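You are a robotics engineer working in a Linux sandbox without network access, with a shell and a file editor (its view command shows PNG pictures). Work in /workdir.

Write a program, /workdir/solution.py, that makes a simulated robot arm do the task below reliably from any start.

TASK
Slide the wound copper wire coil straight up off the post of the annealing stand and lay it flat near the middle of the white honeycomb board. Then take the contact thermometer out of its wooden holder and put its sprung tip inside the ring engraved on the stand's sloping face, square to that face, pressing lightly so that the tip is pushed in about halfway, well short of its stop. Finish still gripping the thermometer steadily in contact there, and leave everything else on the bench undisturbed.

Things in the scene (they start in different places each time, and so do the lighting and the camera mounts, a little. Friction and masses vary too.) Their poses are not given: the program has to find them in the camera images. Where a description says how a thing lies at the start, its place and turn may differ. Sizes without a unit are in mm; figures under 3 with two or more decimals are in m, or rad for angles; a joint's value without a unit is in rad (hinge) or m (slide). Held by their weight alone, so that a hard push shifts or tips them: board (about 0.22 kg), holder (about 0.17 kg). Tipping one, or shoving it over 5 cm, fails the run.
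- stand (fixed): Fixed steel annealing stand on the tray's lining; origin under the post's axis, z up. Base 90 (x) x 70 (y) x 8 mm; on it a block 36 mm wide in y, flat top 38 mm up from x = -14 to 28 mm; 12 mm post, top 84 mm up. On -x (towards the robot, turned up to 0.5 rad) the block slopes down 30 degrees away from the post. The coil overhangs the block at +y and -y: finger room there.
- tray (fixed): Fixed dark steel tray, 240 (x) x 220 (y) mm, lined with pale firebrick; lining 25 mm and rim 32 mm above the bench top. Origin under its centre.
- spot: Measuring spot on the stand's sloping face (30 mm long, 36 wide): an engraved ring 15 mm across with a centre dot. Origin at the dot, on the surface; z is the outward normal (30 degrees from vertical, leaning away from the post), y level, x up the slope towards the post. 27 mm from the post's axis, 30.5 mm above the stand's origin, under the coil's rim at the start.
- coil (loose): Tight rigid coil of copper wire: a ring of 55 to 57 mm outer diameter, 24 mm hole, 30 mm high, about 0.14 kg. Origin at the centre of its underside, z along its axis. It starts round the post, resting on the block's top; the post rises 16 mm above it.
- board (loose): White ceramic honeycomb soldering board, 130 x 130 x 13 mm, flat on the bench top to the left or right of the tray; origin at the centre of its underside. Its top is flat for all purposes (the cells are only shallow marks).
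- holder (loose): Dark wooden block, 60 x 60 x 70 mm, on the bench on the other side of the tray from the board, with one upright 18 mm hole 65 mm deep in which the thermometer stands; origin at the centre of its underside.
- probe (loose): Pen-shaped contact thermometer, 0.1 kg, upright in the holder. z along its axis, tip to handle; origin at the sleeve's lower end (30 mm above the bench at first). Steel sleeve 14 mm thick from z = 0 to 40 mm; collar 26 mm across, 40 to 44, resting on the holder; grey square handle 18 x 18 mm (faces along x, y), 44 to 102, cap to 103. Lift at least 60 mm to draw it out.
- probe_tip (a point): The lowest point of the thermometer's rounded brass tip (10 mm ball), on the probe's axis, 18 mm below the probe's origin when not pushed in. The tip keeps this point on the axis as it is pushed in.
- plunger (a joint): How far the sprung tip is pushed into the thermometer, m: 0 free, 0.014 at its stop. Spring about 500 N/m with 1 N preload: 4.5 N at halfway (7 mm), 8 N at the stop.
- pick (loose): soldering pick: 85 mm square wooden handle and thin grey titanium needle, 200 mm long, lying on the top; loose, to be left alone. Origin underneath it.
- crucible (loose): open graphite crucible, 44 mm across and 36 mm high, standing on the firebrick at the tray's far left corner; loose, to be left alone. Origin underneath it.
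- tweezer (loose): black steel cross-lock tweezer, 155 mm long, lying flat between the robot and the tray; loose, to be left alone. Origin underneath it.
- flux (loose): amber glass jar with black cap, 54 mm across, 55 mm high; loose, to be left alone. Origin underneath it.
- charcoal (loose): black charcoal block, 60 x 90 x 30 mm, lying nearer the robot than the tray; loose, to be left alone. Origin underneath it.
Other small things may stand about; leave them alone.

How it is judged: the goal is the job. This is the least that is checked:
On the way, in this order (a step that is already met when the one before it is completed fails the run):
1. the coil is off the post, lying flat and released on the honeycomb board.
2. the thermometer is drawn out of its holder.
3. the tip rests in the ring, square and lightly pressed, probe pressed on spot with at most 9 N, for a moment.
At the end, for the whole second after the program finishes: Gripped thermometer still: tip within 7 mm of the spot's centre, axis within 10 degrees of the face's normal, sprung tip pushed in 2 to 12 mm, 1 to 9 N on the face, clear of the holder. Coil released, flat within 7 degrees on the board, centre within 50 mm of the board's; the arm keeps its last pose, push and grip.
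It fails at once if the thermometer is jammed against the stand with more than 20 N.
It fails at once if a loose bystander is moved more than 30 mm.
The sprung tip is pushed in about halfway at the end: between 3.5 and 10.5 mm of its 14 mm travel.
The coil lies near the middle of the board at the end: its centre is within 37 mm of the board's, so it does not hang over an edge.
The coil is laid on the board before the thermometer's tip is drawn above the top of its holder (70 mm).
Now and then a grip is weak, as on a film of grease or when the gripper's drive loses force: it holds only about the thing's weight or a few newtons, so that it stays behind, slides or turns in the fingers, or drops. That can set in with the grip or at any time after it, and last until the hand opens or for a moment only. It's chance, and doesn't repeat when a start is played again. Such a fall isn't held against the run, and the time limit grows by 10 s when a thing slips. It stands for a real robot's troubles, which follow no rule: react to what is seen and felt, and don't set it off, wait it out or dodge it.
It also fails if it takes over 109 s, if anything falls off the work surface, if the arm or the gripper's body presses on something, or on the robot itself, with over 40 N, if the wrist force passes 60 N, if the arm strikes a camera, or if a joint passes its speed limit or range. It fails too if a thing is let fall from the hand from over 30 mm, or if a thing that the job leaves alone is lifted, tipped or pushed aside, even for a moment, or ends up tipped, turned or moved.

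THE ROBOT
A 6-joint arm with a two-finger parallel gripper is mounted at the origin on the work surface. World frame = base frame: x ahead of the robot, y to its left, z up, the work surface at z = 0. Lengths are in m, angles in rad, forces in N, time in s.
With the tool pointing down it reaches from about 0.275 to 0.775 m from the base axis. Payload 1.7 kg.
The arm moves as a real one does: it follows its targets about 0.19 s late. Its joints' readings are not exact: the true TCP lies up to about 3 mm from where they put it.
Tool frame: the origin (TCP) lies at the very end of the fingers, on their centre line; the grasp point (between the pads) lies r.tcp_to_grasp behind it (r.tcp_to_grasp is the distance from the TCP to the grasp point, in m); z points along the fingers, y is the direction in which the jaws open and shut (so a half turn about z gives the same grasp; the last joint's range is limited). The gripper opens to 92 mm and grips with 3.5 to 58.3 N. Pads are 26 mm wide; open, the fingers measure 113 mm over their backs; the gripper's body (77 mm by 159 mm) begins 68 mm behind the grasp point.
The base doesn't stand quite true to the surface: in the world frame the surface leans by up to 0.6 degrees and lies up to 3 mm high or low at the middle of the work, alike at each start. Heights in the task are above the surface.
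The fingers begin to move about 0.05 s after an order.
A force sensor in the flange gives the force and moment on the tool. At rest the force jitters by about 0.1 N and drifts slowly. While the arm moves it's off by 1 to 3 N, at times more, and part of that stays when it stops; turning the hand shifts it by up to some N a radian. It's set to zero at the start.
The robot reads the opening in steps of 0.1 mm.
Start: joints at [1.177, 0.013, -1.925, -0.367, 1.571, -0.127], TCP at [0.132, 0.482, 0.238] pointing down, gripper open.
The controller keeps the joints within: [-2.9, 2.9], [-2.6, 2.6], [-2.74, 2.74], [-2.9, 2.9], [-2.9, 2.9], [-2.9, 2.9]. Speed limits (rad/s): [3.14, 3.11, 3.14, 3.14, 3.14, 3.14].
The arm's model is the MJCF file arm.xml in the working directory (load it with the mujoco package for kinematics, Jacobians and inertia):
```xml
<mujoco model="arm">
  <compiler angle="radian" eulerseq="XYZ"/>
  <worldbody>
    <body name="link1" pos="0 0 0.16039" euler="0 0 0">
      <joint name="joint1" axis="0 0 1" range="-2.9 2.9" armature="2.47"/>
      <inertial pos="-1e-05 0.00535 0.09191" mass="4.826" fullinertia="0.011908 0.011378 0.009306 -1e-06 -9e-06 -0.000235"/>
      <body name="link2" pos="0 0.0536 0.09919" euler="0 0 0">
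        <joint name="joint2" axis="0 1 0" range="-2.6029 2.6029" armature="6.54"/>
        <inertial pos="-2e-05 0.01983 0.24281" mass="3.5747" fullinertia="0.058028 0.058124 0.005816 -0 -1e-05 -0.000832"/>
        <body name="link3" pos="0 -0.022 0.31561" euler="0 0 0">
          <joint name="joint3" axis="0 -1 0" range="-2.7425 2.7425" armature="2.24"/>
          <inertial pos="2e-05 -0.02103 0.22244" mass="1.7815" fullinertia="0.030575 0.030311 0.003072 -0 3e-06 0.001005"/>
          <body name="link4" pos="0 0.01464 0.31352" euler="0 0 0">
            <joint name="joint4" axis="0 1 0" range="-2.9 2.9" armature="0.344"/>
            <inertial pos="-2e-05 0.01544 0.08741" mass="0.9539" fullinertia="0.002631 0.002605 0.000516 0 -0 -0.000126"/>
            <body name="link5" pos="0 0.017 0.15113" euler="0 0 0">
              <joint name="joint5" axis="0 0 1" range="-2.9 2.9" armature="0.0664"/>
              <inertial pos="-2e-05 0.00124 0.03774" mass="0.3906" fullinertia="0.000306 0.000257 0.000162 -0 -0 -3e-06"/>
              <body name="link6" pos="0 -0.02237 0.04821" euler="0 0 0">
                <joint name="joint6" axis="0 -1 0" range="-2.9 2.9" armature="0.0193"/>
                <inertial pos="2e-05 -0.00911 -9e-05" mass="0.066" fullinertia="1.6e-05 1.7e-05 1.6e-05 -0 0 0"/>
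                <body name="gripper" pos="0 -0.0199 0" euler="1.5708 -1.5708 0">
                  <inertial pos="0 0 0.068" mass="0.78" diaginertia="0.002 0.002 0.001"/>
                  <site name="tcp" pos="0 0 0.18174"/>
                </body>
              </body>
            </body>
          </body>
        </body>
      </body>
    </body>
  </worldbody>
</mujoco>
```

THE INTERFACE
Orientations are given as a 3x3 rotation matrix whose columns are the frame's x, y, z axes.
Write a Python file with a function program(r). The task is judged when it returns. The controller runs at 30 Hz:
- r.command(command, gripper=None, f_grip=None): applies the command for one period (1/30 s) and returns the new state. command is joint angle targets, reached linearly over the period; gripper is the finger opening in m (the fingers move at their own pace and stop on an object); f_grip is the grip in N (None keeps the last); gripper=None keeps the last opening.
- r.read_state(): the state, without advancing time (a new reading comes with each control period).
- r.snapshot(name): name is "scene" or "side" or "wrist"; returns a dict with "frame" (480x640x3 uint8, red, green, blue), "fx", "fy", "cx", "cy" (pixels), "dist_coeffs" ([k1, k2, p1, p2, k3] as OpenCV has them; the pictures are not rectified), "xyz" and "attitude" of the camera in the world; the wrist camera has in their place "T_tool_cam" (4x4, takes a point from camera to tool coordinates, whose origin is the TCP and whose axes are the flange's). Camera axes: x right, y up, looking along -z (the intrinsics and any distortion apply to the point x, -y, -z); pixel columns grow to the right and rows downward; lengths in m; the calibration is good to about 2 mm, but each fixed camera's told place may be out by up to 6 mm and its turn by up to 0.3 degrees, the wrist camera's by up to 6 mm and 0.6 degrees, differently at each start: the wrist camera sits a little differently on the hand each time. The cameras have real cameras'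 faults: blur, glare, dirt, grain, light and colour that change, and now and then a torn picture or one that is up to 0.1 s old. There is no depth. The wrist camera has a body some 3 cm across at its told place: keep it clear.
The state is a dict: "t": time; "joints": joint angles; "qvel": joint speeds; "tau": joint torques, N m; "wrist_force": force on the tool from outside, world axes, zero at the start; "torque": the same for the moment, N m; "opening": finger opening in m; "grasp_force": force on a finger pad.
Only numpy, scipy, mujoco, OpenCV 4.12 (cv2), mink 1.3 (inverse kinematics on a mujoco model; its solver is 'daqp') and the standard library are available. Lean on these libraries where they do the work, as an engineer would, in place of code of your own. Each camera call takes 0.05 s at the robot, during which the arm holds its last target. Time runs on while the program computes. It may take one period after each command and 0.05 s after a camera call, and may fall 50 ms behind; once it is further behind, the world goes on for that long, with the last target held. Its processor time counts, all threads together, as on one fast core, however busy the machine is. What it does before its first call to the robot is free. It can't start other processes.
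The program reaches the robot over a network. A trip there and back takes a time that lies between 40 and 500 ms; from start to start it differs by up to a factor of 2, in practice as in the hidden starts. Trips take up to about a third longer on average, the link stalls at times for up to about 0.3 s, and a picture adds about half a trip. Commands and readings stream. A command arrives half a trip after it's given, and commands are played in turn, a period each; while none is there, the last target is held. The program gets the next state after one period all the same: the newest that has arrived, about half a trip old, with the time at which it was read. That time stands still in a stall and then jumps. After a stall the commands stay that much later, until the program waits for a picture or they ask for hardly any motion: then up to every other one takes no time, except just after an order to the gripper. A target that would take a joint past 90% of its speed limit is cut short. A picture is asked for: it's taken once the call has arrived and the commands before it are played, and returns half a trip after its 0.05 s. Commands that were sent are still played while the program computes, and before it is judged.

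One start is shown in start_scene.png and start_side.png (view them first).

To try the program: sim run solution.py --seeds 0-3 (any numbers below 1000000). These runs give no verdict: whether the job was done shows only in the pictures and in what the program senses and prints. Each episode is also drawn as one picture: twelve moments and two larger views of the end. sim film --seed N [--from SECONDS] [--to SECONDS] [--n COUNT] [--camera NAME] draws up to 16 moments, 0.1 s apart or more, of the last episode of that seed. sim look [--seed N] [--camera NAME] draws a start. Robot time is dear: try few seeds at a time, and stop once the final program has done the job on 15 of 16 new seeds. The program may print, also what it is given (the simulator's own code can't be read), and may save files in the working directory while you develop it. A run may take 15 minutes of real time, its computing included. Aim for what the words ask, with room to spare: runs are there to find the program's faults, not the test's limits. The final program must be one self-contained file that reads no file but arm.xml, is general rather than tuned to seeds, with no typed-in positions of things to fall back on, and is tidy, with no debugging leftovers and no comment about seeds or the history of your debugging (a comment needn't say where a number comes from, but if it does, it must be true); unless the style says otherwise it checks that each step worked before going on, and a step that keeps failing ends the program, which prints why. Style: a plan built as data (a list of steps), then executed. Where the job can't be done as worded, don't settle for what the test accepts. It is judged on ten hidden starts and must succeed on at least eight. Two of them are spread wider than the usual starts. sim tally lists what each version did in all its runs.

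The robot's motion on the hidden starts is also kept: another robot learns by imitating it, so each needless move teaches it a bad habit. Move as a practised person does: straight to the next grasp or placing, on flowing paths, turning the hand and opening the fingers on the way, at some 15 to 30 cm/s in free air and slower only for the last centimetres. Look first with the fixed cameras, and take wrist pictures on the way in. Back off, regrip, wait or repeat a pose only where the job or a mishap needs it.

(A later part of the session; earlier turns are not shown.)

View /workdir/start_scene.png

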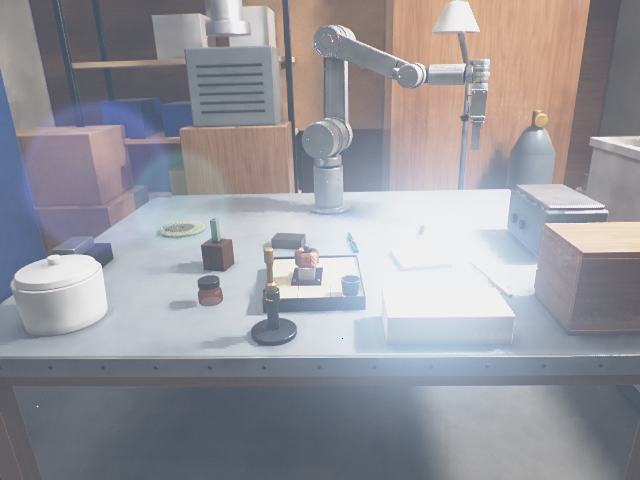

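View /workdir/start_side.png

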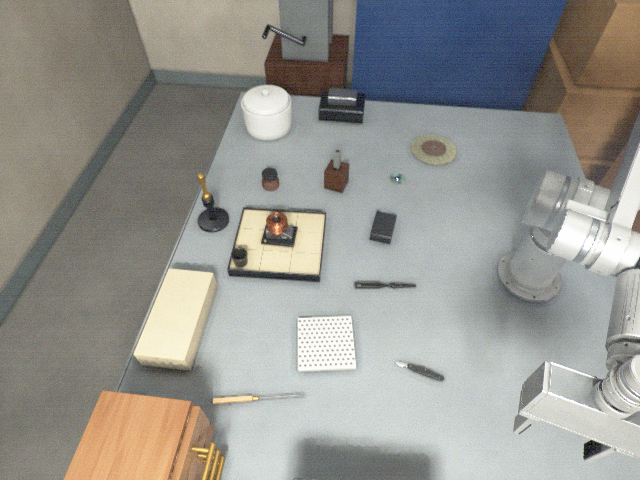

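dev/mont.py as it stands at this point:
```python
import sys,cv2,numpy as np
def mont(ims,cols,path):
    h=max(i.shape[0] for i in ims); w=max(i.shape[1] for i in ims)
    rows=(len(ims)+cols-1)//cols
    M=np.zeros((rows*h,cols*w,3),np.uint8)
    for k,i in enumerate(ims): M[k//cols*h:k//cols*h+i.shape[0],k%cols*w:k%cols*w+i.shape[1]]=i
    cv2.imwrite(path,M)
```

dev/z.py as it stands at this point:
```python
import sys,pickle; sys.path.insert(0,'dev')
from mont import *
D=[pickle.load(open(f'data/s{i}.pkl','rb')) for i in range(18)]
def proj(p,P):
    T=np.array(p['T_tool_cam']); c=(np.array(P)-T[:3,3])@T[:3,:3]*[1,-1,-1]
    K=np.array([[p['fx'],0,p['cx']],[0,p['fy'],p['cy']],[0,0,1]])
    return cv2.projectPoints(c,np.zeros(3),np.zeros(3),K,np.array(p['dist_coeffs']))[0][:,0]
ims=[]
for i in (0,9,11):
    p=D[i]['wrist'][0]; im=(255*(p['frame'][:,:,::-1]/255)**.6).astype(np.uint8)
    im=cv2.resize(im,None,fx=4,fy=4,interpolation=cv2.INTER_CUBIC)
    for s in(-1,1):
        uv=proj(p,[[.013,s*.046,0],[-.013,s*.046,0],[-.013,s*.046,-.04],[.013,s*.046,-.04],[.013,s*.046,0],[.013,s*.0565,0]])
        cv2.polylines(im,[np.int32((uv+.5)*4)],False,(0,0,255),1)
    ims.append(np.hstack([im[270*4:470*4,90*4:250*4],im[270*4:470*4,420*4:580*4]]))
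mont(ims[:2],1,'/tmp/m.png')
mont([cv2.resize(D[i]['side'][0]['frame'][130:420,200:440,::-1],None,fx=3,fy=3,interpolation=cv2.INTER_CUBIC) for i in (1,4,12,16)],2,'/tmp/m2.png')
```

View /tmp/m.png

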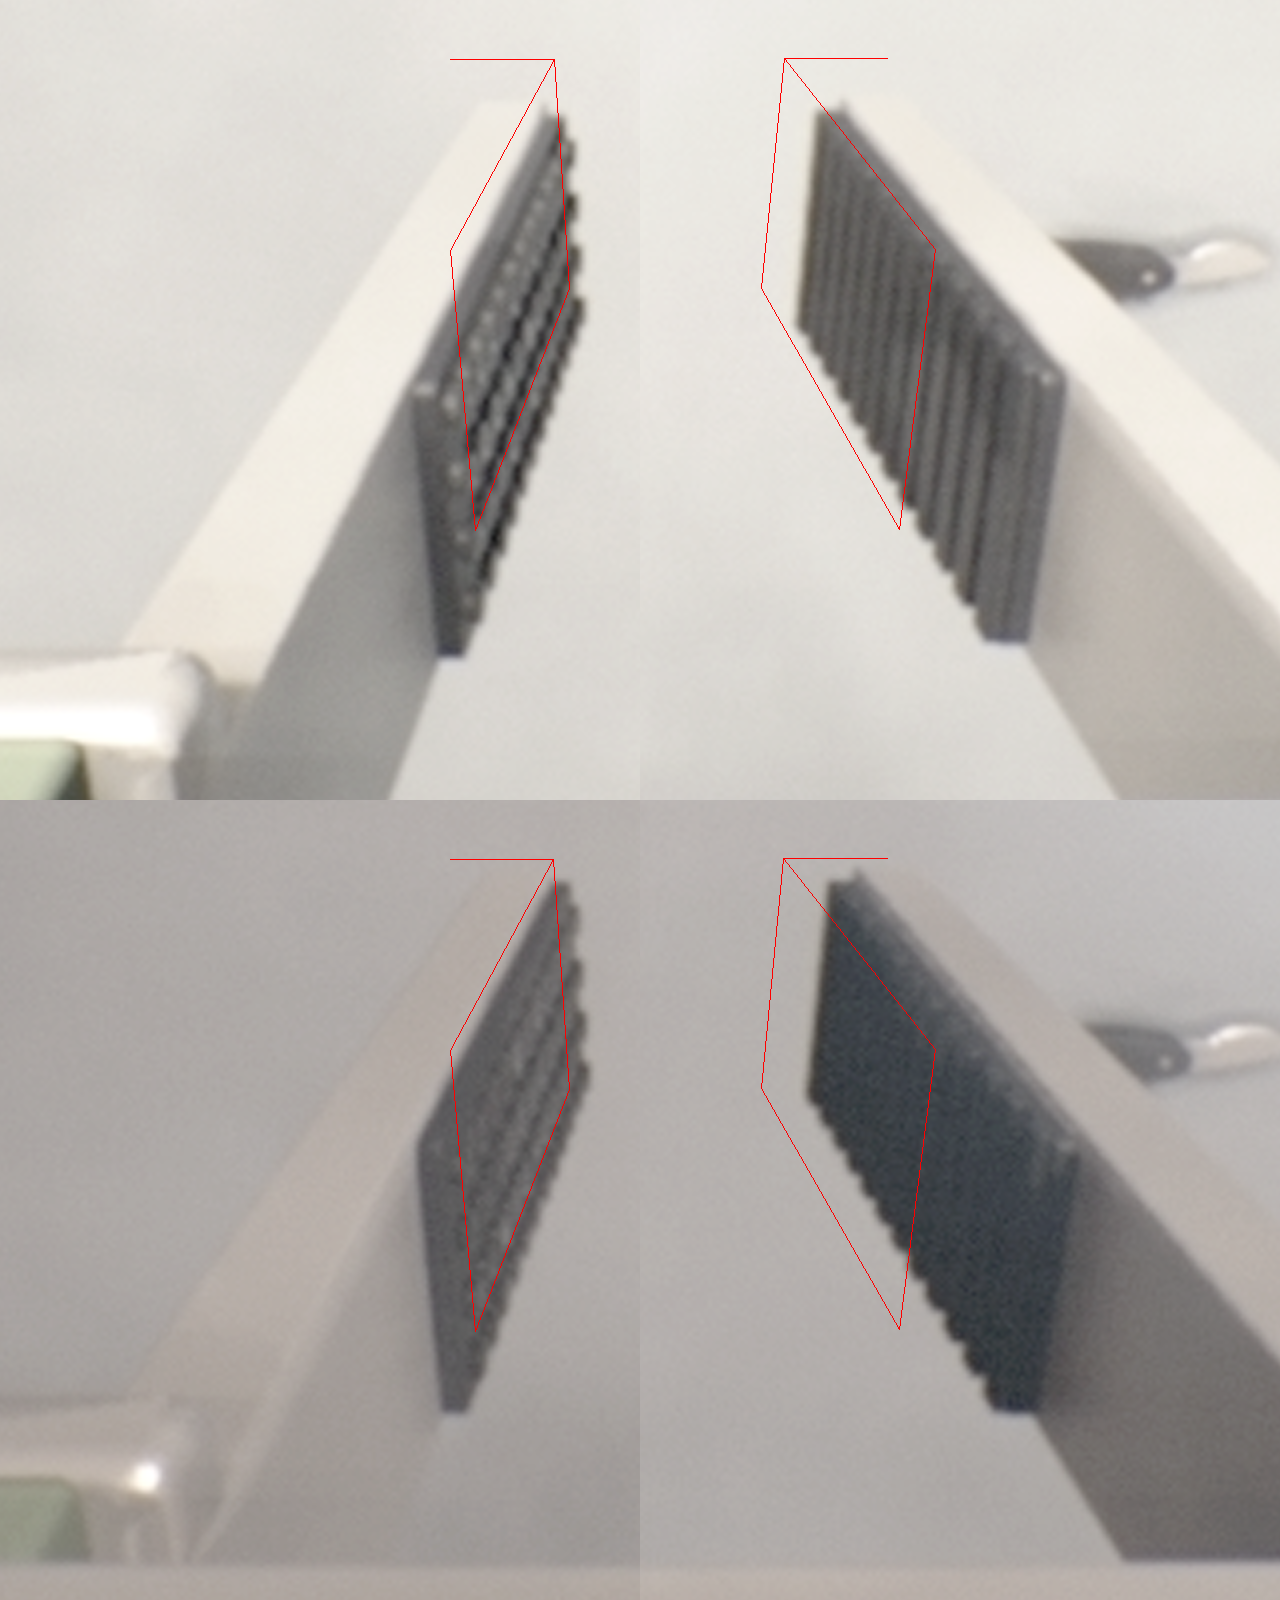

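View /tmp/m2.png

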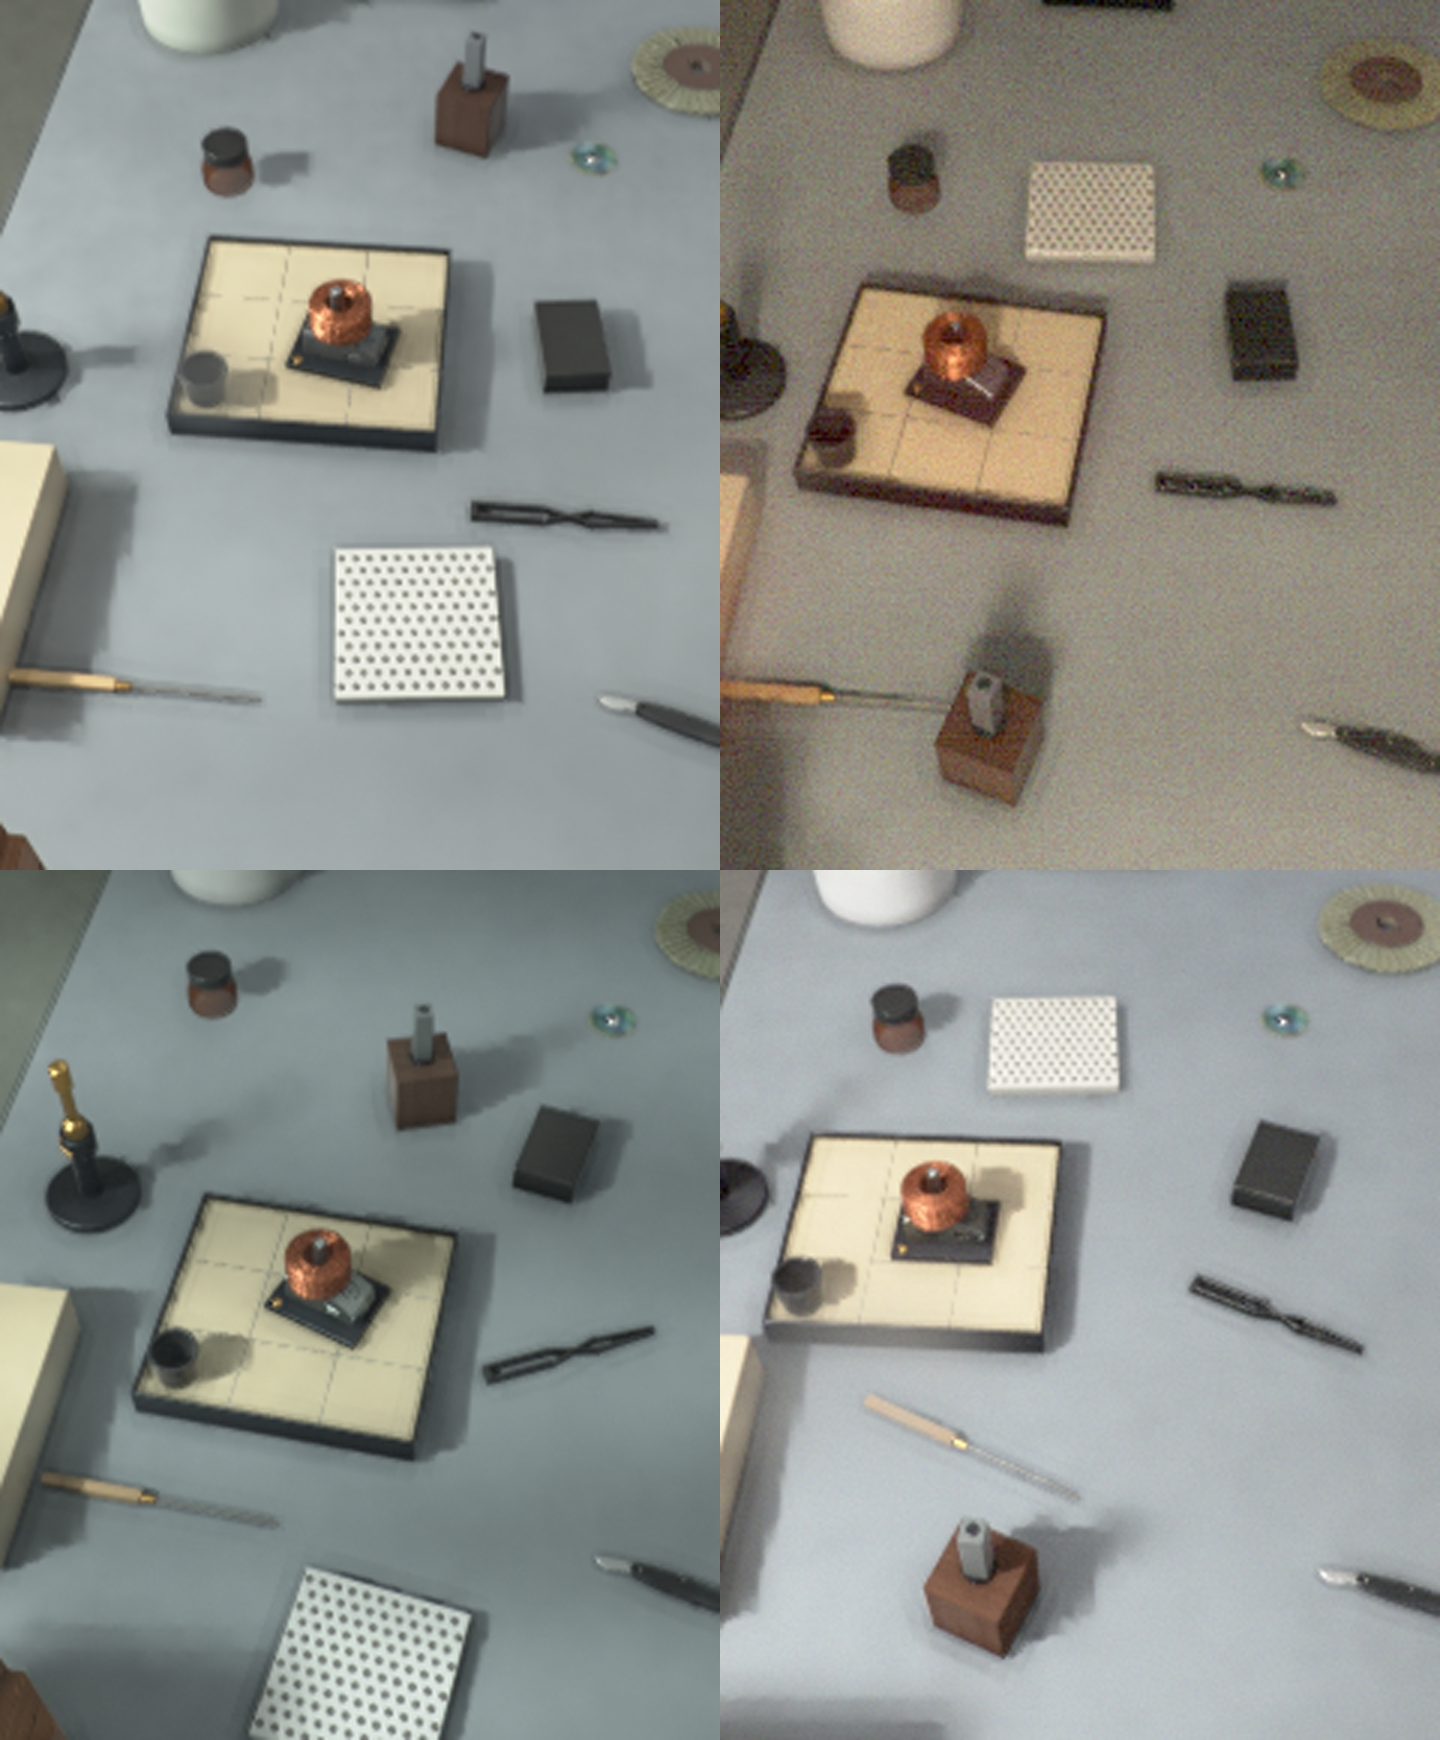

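```bash
cd /workdir; cat > dev/p1_head.py <<'E'
"""Lay the copper coil on the honeycomb board, then hold the thermometer on the stand's spot.

The fixed cameras find the things roughly; the wrist camera, its mount re-measured on the
finger pads, fixes each one on the way in by fitting its known shape to the picture's edges.
PLAN, at the end, lists the steps: each checks its own result and names where to resume.
"""
from dataclasses import dataclass

import cv2
import mink
import mujoco
import numpy as np
from scipy.ndimage import maximum_filter
from scipy.optimize import least_squares
from scipy.spatial.transform import Rotation

cv2.setNumThreads(1)

MM = 0.001
DT = 1 / 30
UP = np.array([0.0, 0.0, 1.0])

# Sizes of the things, each in its own frame.
LINING_Z = 25 * MM
BLOCK_TOP, POST_TOP = 38 * MM, 84 * MM
COIL_RADIUS, COIL_HOLE, COIL_HEIGHT = 28 * MM, 12 * MM, 30 * MM
BOARD_SIDE, BOARD_TOP = 130 * MM, 13 * MM
HOLDER_SIDE, HOLDER_TOP = 60 * MM, 70 * MM
PROBE_Z, HANDLE_SIDE, COLLAR_TOP, PROBE_TOP = 30 * MM, 18 * MM, 44 * MM, 102 * MM
TIP_Z, BALL_RADIUS = -18 * MM, 5 * MM
SLOPE = np.radians(30)
SPRING, PRELOAD, HALFWAY = 500.0, 1.0, 7 * MM


# ---------------------------------------------------------------- poses

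def pose(xyz=(0, 0, 0), rotvec=(0, 0, 0)):
    T = np.eye(4)
    T[:3, :3] = cv2.Rodrigues(np.array(rotvec, float))[0]
    T[:3, 3] = xyz
    return T


def upright(xyz, yaw=0.0):
    return pose(xyz, (0, 0, yaw))


def hand_down(xyz, yaw):
    """Tool pose with the fingers pointing down and the camera's side (tool x) towards yaw."""
    return upright(xyz, yaw) @ pose(rotvec=(np.pi, 0, 0))


def apply(T, points):
    return np.asarray(points) @ T[:3, :3].T + T[:3, 3]


def shifted(T, offset):
    return pose(offset) @ T


def yaw_of(T):
    return np.arctan2(T[1, 0], T[0, 0])


def bearing(xyz):
    return np.arctan2(xyz[1], xyz[0])


def nearest_turn(yaw, wanted, period):
    return wanted + (yaw - wanted + period / 2) % period - period / 2


def unit(v):
    return v / (np.linalg.norm(v, axis=-1, keepdims=True) + 1e-12)


SPOT_ON_STAND = pose((-27 * MM, 0, 30.5 * MM), (0, -SLOPE, 0))

E
cat > dev/p2_vision.py <<'E'

# ---------------------------------------------------------------- shapes

class Prism:
    """A convex solid: a counter-clockwise outline swept from z0 to z1, then placed by `at`."""

    def __init__(self, outline, z0, z1, at=np.eye(4), smooth=False):
        outline = np.asarray(outline, float)
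        n = len(outline)
        low, high = (apply(at, np.c_[outline, np.full(n, z)]) for z in (z0, z1))
        axis = at[:3, 2]
        sides = unit(np.cross(np.roll(low, -1, 0) - low, axis))
        self.normals = np.vstack([sides, -axis, axis])
        self.offsets = np.sum(self.normals * np.vstack([low, low[0], high[0]]), axis=1)
        i = np.arange(n)
        self.starts = np.vstack([low, high, low])
        self.ends = np.vstack([np.roll(low, -1, 0), np.roll(high, -1, 0), high])
        self.faces = np.c_[np.r_[i, i, i], np.r_[np.full(n, n), np.full(n, n + 1), (i - 1) % n]]
        self.sharp = np.r_[np.ones(2 * n, bool), np.full(n, not smooth)]
        self.centre = (low.mean(0) + high.mean(0)) / 2

    def edges(self, eye, spacing, creases):
        """Points, tangents and a point inside, for the outline (or creases) seen from eye."""
        front = (self.normals @ eye > self.offsets)[self.faces].sum(1)
        keep = (front == 2) & self.sharp if creases else front == 1
        a, b = self.starts[keep], self.ends[keep]
        count = np.maximum(1, np.round(np.linalg.norm(b - a, axis=1) / spacing)).astype(int)
        k = np.repeat(np.arange(len(a)), count)
        share = (np.arange(len(k)) - (np.cumsum(count) - count)[k] + 0.5) / count[k]
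        points = a[k] + share[:, None] * (b - a)[k]
        return points, unit(b - a)[k], np.broadcast_to(self.centre, points.shape)

    def hides(self, eye, points, margin=0.0):
        rate = (eye - points) @ self.normals.T
        with np.errstate(divide="ignore", invalid="ignore"):
            t = (self.offsets + margin - points @ self.normals.T) / rate
        enter = np.where(rate < 0, t, 0).max(1)
        leave = np.where(rate >= 0, t, 1).min(1)
        return np.maximum(enter, 1e-3) < leave


def box(x, y, z0, z1, at=np.eye(4)):
    return Prism(np.array([[1, 1], [-1, 1], [-1, -1], [1, -1]]) * [x / 2, y / 2], z0, z1, at)


def cylinder(radius, z0, z1, at=np.eye(4), sides=32):
    a = np.arange(sides) * 2 * np.pi / sides
    return Prism(radius * np.c_[np.cos(a), np.sin(a)], z0, z1, at, smooth=True)


@dataclass
class Part:
    """A solid and how its edges show in one channel of a picture.

    sign is +1 if the channel is higher inside the outline, -1 if lower, 0 if either may be.
    A part without a channel only hides the others.
    """
    solid: Prism
    channel: str = None
    sign: int = 0
    creases: bool = False


BASE = box(90 * MM, 70 * MM, 0, 8 * MM)
BLOCK = Prism(np.array([[-40, 8], [28, 8], [28, 38], [-14, 38], [-40, 23]]) * MM,
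              -18 * MM, 18 * MM, pose(rotvec=(np.pi / 2, 0, 0)))
POST = cylinder(6 * MM, BLOCK_TOP, POST_TOP, sides=16)
COIL_ON_BLOCK = cylinder(COIL_RADIUS, BLOCK_TOP, BLOCK_TOP + COIL_HEIGHT)
HOLDER_BLOCK = box(HOLDER_SIDE, HOLDER_SIDE, 0, HOLDER_TOP)
HANDLE_IN_HOLDER = box(HANDLE_SIDE, HANDLE_SIDE, PROBE_Z + COLLAR_TOP, PROBE_Z + PROBE_TOP)

LOADED_STAND = [Part(BASE, "light", -1), Part(BLOCK), Part(POST), Part(COIL_ON_BLOCK, "red", 1)]
BOARD = [Part(box(BOARD_SIDE, BOARD_SIDE, BOARD_TOP - 0.1 * MM, BOARD_TOP), "light", 1)]
HOLDER = [Part(HOLDER_BLOCK, "light", -1), Part(HOLDER_BLOCK, "red", 1), Part(HANDLE_IN_HOLDER)]


# ---------------------------------------------------------------- pictures

class View:
    """One picture with its camera's pose (OpenCV's axes) and the channels edges are found in."""

    FLIP = np.diag([1.0, -1.0, -1.0, 1.0])

    def __init__(self, shot, T=None):
        if T is None:
            T = pose(shot["xyz"])
            T[:3, :3] = shot["attitude"]
        self.T = T @ self.FLIP
        self.focal = np.array([shot["fx"], shot["fy"]])
        self.centre = np.array([shot["cx"], shot["cy"]])
        self.distortion = np.array(shot["dist_coeffs"], float)
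        frame = cv2.GaussianBlur(np.asarray(shot["frame"], np.float32), (0, 0), 0.8)
        r, g, b = cv2.split(cv2.log(frame + 12))
        self.channels = {"light": (r + g + b) / 3, "red": cv2.GaussianBlur(r - g, (0, 0), 0.8)}
        self.slopes = {}
        self.hand = []

    def project(self, points):
        c = (points - self.T[:3, 3]) @ self.T[:3, :3]
        xy = c[..., :2] / np.maximum(c[..., 2:], 1e-3)
        k1, k2, _, _, k3 = self.distortion
        r2 = np.minimum(np.sum(xy * xy, axis=-1, keepdims=True), 1.2)
        return xy * (1 + r2 * (k1 + r2 * (k2 + r2 * k3))) * self.focal + self.centre

    def pixel_size(self, point):
        return np.linalg.norm(point - self.T[:3, 3]) / self.focal[0]

    def slope(self, channel):
        """The channel's gradient, and the size of gradient that grain alone makes."""
        if channel not in self.slopes:
            image = self.channels[channel]
            g = cv2.merge([cv2.Sobel(image, cv2.CV_32F, *d, scale=1 / 8) for d in ((1, 0), (0, 1))])
            self.slopes[channel] = g, 2 * np.median(np.abs(g[::8, ::8])) + 0.003
        return self.slopes[channel]


def sample(image, uv):
    return cv2.remap(image, np.asarray(uv, np.float32), None, cv2.INTER_LINEAR,
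                     borderMode=cv2.BORDER_CONSTANT)


class Outline:
    """The edges of a shape at pose T that a view can see, as points in the shape's frame."""

    def __init__(self, view, shape, T, pixels=3.0):
        self.view = view
        eye = apply(np.linalg.inv(T), view.T[:3, 3])
        spacing = pixels * view.pixel_size(T[:3, 3])
        solids = list(dict.fromkeys(part.solid for part in shape))
        self.groups, points, normals = [], [], []
        for part in (part for part in shape if part.channel):
            p, tangent, inside = part.solid.edges(eye, spacing, part.creases)
            uv = view.project(apply(T, p))
            along = unit(view.project(apply(T, p + 0.1 * MM * tangent)) - uv)
            inward = along[:, ::-1] * [1, -1]
            inward *= np.sign(np.sum(inward * (view.project(apply(T, inside)) - uv), 1))[:, None]
            seen = np.all((uv > 2) & (uv < [637, 477]), axis=1)
            for solid in solids:
                if solid is not part.solid:
                    seen &= ~solid.hides(eye, p, -0.1 * MM)
            for solid in view.hand:
                seen &= ~solid.hides(view.T[:3, 3], apply(T, p), 1.5 * MM)
            first = sum(map(len, points))
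            if seen.any():
                self.groups.append((part, slice(first, first + seen.sum())))
            points.append(p[seen])
            normals.append(inward[seen])
        self.points, self.normals = np.vstack(points), np.vstack(normals)

    def pixels(self, T):
        return self.view.project(apply(T, self.points))

    def response(self, uv):
        """At pixels uv[point, trial]: the edge's strength in units of grain, and its fit, -1..1."""
        strength, fit = np.zeros((2,) + uv.shape[:2], np.float32)
        for part, rows in self.groups:
            slope, grain = self.view.slope(part.channel)
            g = sample(slope, uv[rows]) / np.float32(grain)
            n = self.normals[rows].astype(np.float32)
            across = g[..., 0] * n[:, :1] + g[..., 1] * n[:, 1:]
            cosine = across / np.sqrt(g[..., 0] ** 2 + g[..., 1] ** 2 + 4)
            strength[rows] = across * part.sign if part.sign else np.abs(across)
            fit[rows] = cosine ** 3 * part.sign if part.sign else np.abs(cosine) ** 3
        return strength, fit

    def score(self, T):
        if len(self.points) < 8:
            return 0.0
        return float(self.response(self.pixels(T)[:, None])[1].mean())

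    def snap(self, T, reach):
        """The picture's edge near each point: (pixels, weights)."""
        steps = np.arange(-reach, reach + 0.1, 0.5)
        uv = self.pixels(T)
        strength, fit = self.response(uv[:, None] + steps[:, None] * self.normals[:, None])
        merit = strength * np.abs(fit) * np.exp(-0.5 * (steps / reach) ** 2)
        rows, best = np.arange(len(uv)), merit[:, 1:-1].argmax(1) + 1
        before, peak, after = (strength[rows, best + k] for k in (-1, 0, 1))
        vertex = np.clip((after - before) / np.maximum(4 * peak - 2 * before - 2 * after, 1e-6), -1, 1)
        found = uv + (steps[best] + 0.5 * vertex)[:, None] * self.normals
        return found, np.clip(fit[rows, best], 0, 1)


def search(view, shape, guess, reach, turns=(0.0,), step=1.5):
    """The best match of a shape within `reach` of a guess, in the guess's own x-y plane."""
    count = max(2, round(reach / (step * view.pixel_size(guess[:3, 3]))))
    ticks = np.linspace(-reach, reach, 2 * count + 1)
    moves = np.stack(np.meshgrid(ticks, ticks), -1).reshape(-1, 2) @ guess[:3, :2].T
    best = (-1.0, guess)
    for turn in turns:
        T = guess @ upright((0, 0, 0), turn)
        outline = Outline(view, shape, T, pixels=4 * step)
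        if len(outline.points) < 8:
            continue
        middle = apply(T, outline.points.mean(0))
        slides = (view.project(middle + moves) - view.project(middle)).astype(np.float32)
        scores = outline.response(outline.pixels(T).astype(np.float32)[:, None] + slides)[1].mean(0)
        if scores.max() > best[0]:
            best = (scores.max(), shifted(T, moves[scores.argmax()]))
    return best[1]


def refine(view, shape, guess, spread, reaches=(4, 2.5, 2), prior=None):
    """Fit a shape's edges to the picture; spread is the doubt in x, y, z and the three turns.

    Returns the pose and the share of the outline that the picture bears out.
    """
    spread = np.array(spread, float)
    free = spread > 0
    centre = guess if prior is None else prior
    gap = np.linalg.inv(centre) @ guess
    x = np.r_[gap[:3, 3], Rotation.from_matrix(gap[:3, :3]).as_rotvec()][free] / spread[free]

    def placed(x):
        move = np.zeros(6)
        move[free] = x * spread[free]
        return centre @ pose(move[:3], move[3:])

    for reach in reaches:
        outline = Outline(view, shape, placed(x))
        if len(outline.points) < 8:
            return guess, 0.0
        found, weight = outline.snap(placed(x), reach)

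        def misfit(x):
            miss = np.sum((outline.pixels(placed(x)) - found) * outline.normals, axis=1)
            return np.r_[weight * np.sign(miss) * np.sqrt(np.log1p((miss / 0.7) ** 2)), x]

        x = least_squares(misfit, x, method="lm", xtol=1e-3, ftol=1e-3).x
    return placed(x), outline.score(placed(x))


def relative_to_bench(image):
    """A channel less its local background, which takes out the light's colour and shading."""
    small = cv2.resize(image, (80, 60), interpolation=cv2.INTER_AREA)
    low, span = small.min(), np.ptp(small) + 1e-6
    level = cv2.medianBlur(np.uint8((small - low) / span * 255), 19).astype(np.float32)
    return image - cv2.resize(level * (span / 255) + low, image.shape[::-1])


def likeness(view):
    """Maps of how much each pixel looks like copper, dark wood and honeycomb."""
    light = view.channels["light"]
    red, bright = relative_to_bench(view.channels["red"]), relative_to_bench(light)
    ripple = np.abs(light - cv2.GaussianBlur(light, (0, 0), 1.5))
    ripple = cv2.morphologyEx(cv2.blur(ripple, (4, 4)), cv2.MORPH_OPEN, np.ones((7, 9)))
    return {"copper": cv2.blur(np.clip(red, 0, 0.5) * (bright > -0.7), (13, 13)),
            "wood": cv2.blur(np.sqrt(np.clip(red, 0, 0.3) * np.clip(-bright, 0, 0.6)), (17, 17)),
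            "cells": cv2.blur(np.minimum(ripple / np.median(ripple), 4) * (bright > -0.3), (31, 15))}


def survey(views, maps, look, height, shape, level, turns, allowed, count=3):
    """Find a thing on the bench with the fixed cameras: (pose, score).

    Places where `height` has the right look are the candidates; the shape's edges choose.
    """
    grid = np.stack(np.meshgrid(np.arange(0.2, 0.8, 0.005), np.arange(-0.55, 0.55, 0.005), [height]),
                    -1)[:, :, 0]
    radius = np.hypot(grid[..., 0], grid[..., 1])
    region = allowed(grid[..., 0], grid[..., 1]) & (radius > 0.27) & (radius < 0.8)
    votes = [sample(m[look], view.project(grid)) * region for view, m in zip(views, maps)]
    votes = sum(w * v / (v.max() + 1e-6) for w, v in zip((1.0, 0.6), votes))
    peaks = (votes == maximum_filter(votes, 15)) & (votes > 0.55 * votes.max())
    best = (None, 0.0)
    for vote, place in sorted(zip(votes[peaks], grid[peaks]), key=lambda c: -c[0])[:count]:
        T = search(views[0], shape, upright((*place[:2], level)), 25 * MM, turns, step=1.0)
        T, score = refine(views[0], shape, T, (0.01, 0.01, 0, 0, 0, 0.2), reaches=(2, 1.5))
        score *= vote / votes.max()
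        if score > best[1]:
            best = (T, score)
    return best


def find_layout(views):
    """Poses of the stand, the board and the holder, each with its score."""
    maps = [likeness(view) for view in views]
    quarter = np.arange(-0.75, 0.8, 0.15)
    stand = survey(views, maps, "copper", LINING_Z + BLOCK_TOP + COIL_HEIGHT * 0.7, LOADED_STAND,
                   LINING_Z, quarter, lambda x, y: np.abs(y) < 0.25)
    if stand[0] is None:
        return [stand] * 3
    middle = stand[0][1, 3]
    holder = survey(views, maps, "wood", HOLDER_TOP * 0.6, HOLDER, 0.0, quarter,
                    lambda x, y: np.abs(y - middle) > 0.11)
    if holder[0] is None:
        return [holder] * 3
    side = np.sign(holder[0][1, 3] - middle)
    board = survey(views, maps, "cells", BOARD_TOP, BOARD, 0.0, np.arange(-0.8, 0.8, 0.1),
                   lambda x, y: (middle - y) * side > 0.13)
    return stand, board, holder

E
cat > dev/t1.py <<'E'
import sys,pickle,time,glob; sys.path.insert(0,'dev')
from mont import *
exec(open('dev/p1_head.py').read()+open('dev/p2_vision.py').read())
def draw(im,view,shape,T,k=1,col=(0,255,0)):
    o=Outline(view,shape,T)
    for u in o.pixels(T): cv2.circle(im,tuple(np.int32((u+.5)*k)),1 if k>1 else 0,col,-1)
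if __name__=='__main__':
  ims=[]
  for i in range(18):
    d=pickle.load(open(f'data/s{i}.pkl','rb')); t=time.process_time()
    V=[View(d[n][0]) for n in('side','scene')]
    L=find_layout(V); t=time.process_time()-t
    print(i,'%.2fs'%t,*['| %s %.2f s=%.2f'%(np.round(T[:2,3],3),yaw_of(T),s) for T,s in L])
    im=d['side'][0]['frame'][:,:,::-1].copy()
    for sh,(T,s) in zip((LOADED_STAND,BOARD,HOLDER),L): draw(im,V[0],sh,T)
    im=cv2.resize(im[120:470,210:430],None,fx=1.4,fy=1.4); ims.append(im)
  mont(ims,6,'/tmp/m.png')
E
python dev/t1.py
```

View /tmp/m.png

```text
0 0.33s | [0.615 0.095] -0.45 s=0.96 | [ 0.505 -0.141] 0.20 s=0.39 | [0.488 0.364] -0.03 s=0.91
1 0.32s | [ 0.579 -0.025] -0.15 s=0.95 | [0.49 0.23] 0.10 s=0.87 | [ 0.477 -0.361] -0.26 s=0.90
2 0.29s | [ 0.539 -0.035] -0.15 s=0.95 | [ 0.451 -0.342] 0.20 s=0.90 | [0.42  0.235] -0.03 s=0.91
3 0.28s | [ 0.537 -0.054] 0.45 s=0.96 | [ 0.503 -0.319] -0.20 s=0.32 | [0.456 0.247] 0.05 s=0.89
4 0.32s | [ 0.641 -0.007] -0.30 s=0.80 | [ 0.54  -0.198] 0.04 s=0.39 | [0.573 0.325] -0.30 s=0.72
5 0.27s | [0.582 0.123] -0.30 s=0.87 | [0.482 0.397] -0.20 s=0.86 | [ 0.504 -0.199] -0.30 s=0.92
6 0.29s | [ 0.602 -0.093] -0.15 s=0.93 | [ 0.444 -0.37 ] -0.20 s=0.87 | [0.532 0.193] -0.15 s=0.75
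7 0.28s | [ 0.506 -0.063] 0.20 s=0.95 | [ 0.404 -0.3  ] -0.20 s=0.83 | [0.429 0.266] 0.15 s=0.91
8 0.28s | [0.561 0.045] -0.03 s=0.94 | [ 0.505 -0.285] 0.10 s=0.70 | [0.427 0.322] -0.15 s=0.87
9 0.29s | [ 0.612 -0.067] 0.30 s=0.93 | [0.482 0.202] -0.10 s=0.40 | [ 0.457 -0.346] -0.15 s=0.92
10 0.32s | [0.58  0.061] 0.15 s=0.91 | [0.441 0.412] 0.20 s=0.41 | [ 0.43  -0.163] 0.30 s=0.90
11 0.34s | [ 0.554 -0.123] -0.30 s=0.93 | [ 0.444 -0.415] -0.20 s=0.62 | [0.538 0.17 ] 0.17 s=0.84
12 0.35s | [0.593 0.087] -0.27 s=0.86 | [0.505 0.365] -0.10 s=0.38 | [ 0.538 -0.183] 0.30 s=0.88
13 0.27s | [0.592 0.016] -0.45 s=0.89 | [ 0.469 -0.291] 0.01 s=0.89 | [0.5   0.234] 0.04 s=0.87
14 0.32s | [ 0.529 -0.013] 0.30 s=0.92 | [ 0.348 -0.249] -0.14 s=0.69 | [0.413 0.346] 0.30 s=0.74
15 0.30s | [ 0.552 -0.051] -0.15 s=0.88 | [0.45  0.155] 0.30 s=0.37 | [ 0.424 -0.311] 0.45 s=0.94
16 0.36s | [ 0.669 -0.016] -0.03 s=0.94 | [ 0.586 -0.212] 0.02 s=0.44 | [0.595 0.316] -0.30 s=0.88
17 0.33s | [ 0.552 -0.136] 0.07 s=0.76 | [0.458 0.164] -0.14 s=0.39 | [ 0.416 -0.401] -0.05 s=0.81
```

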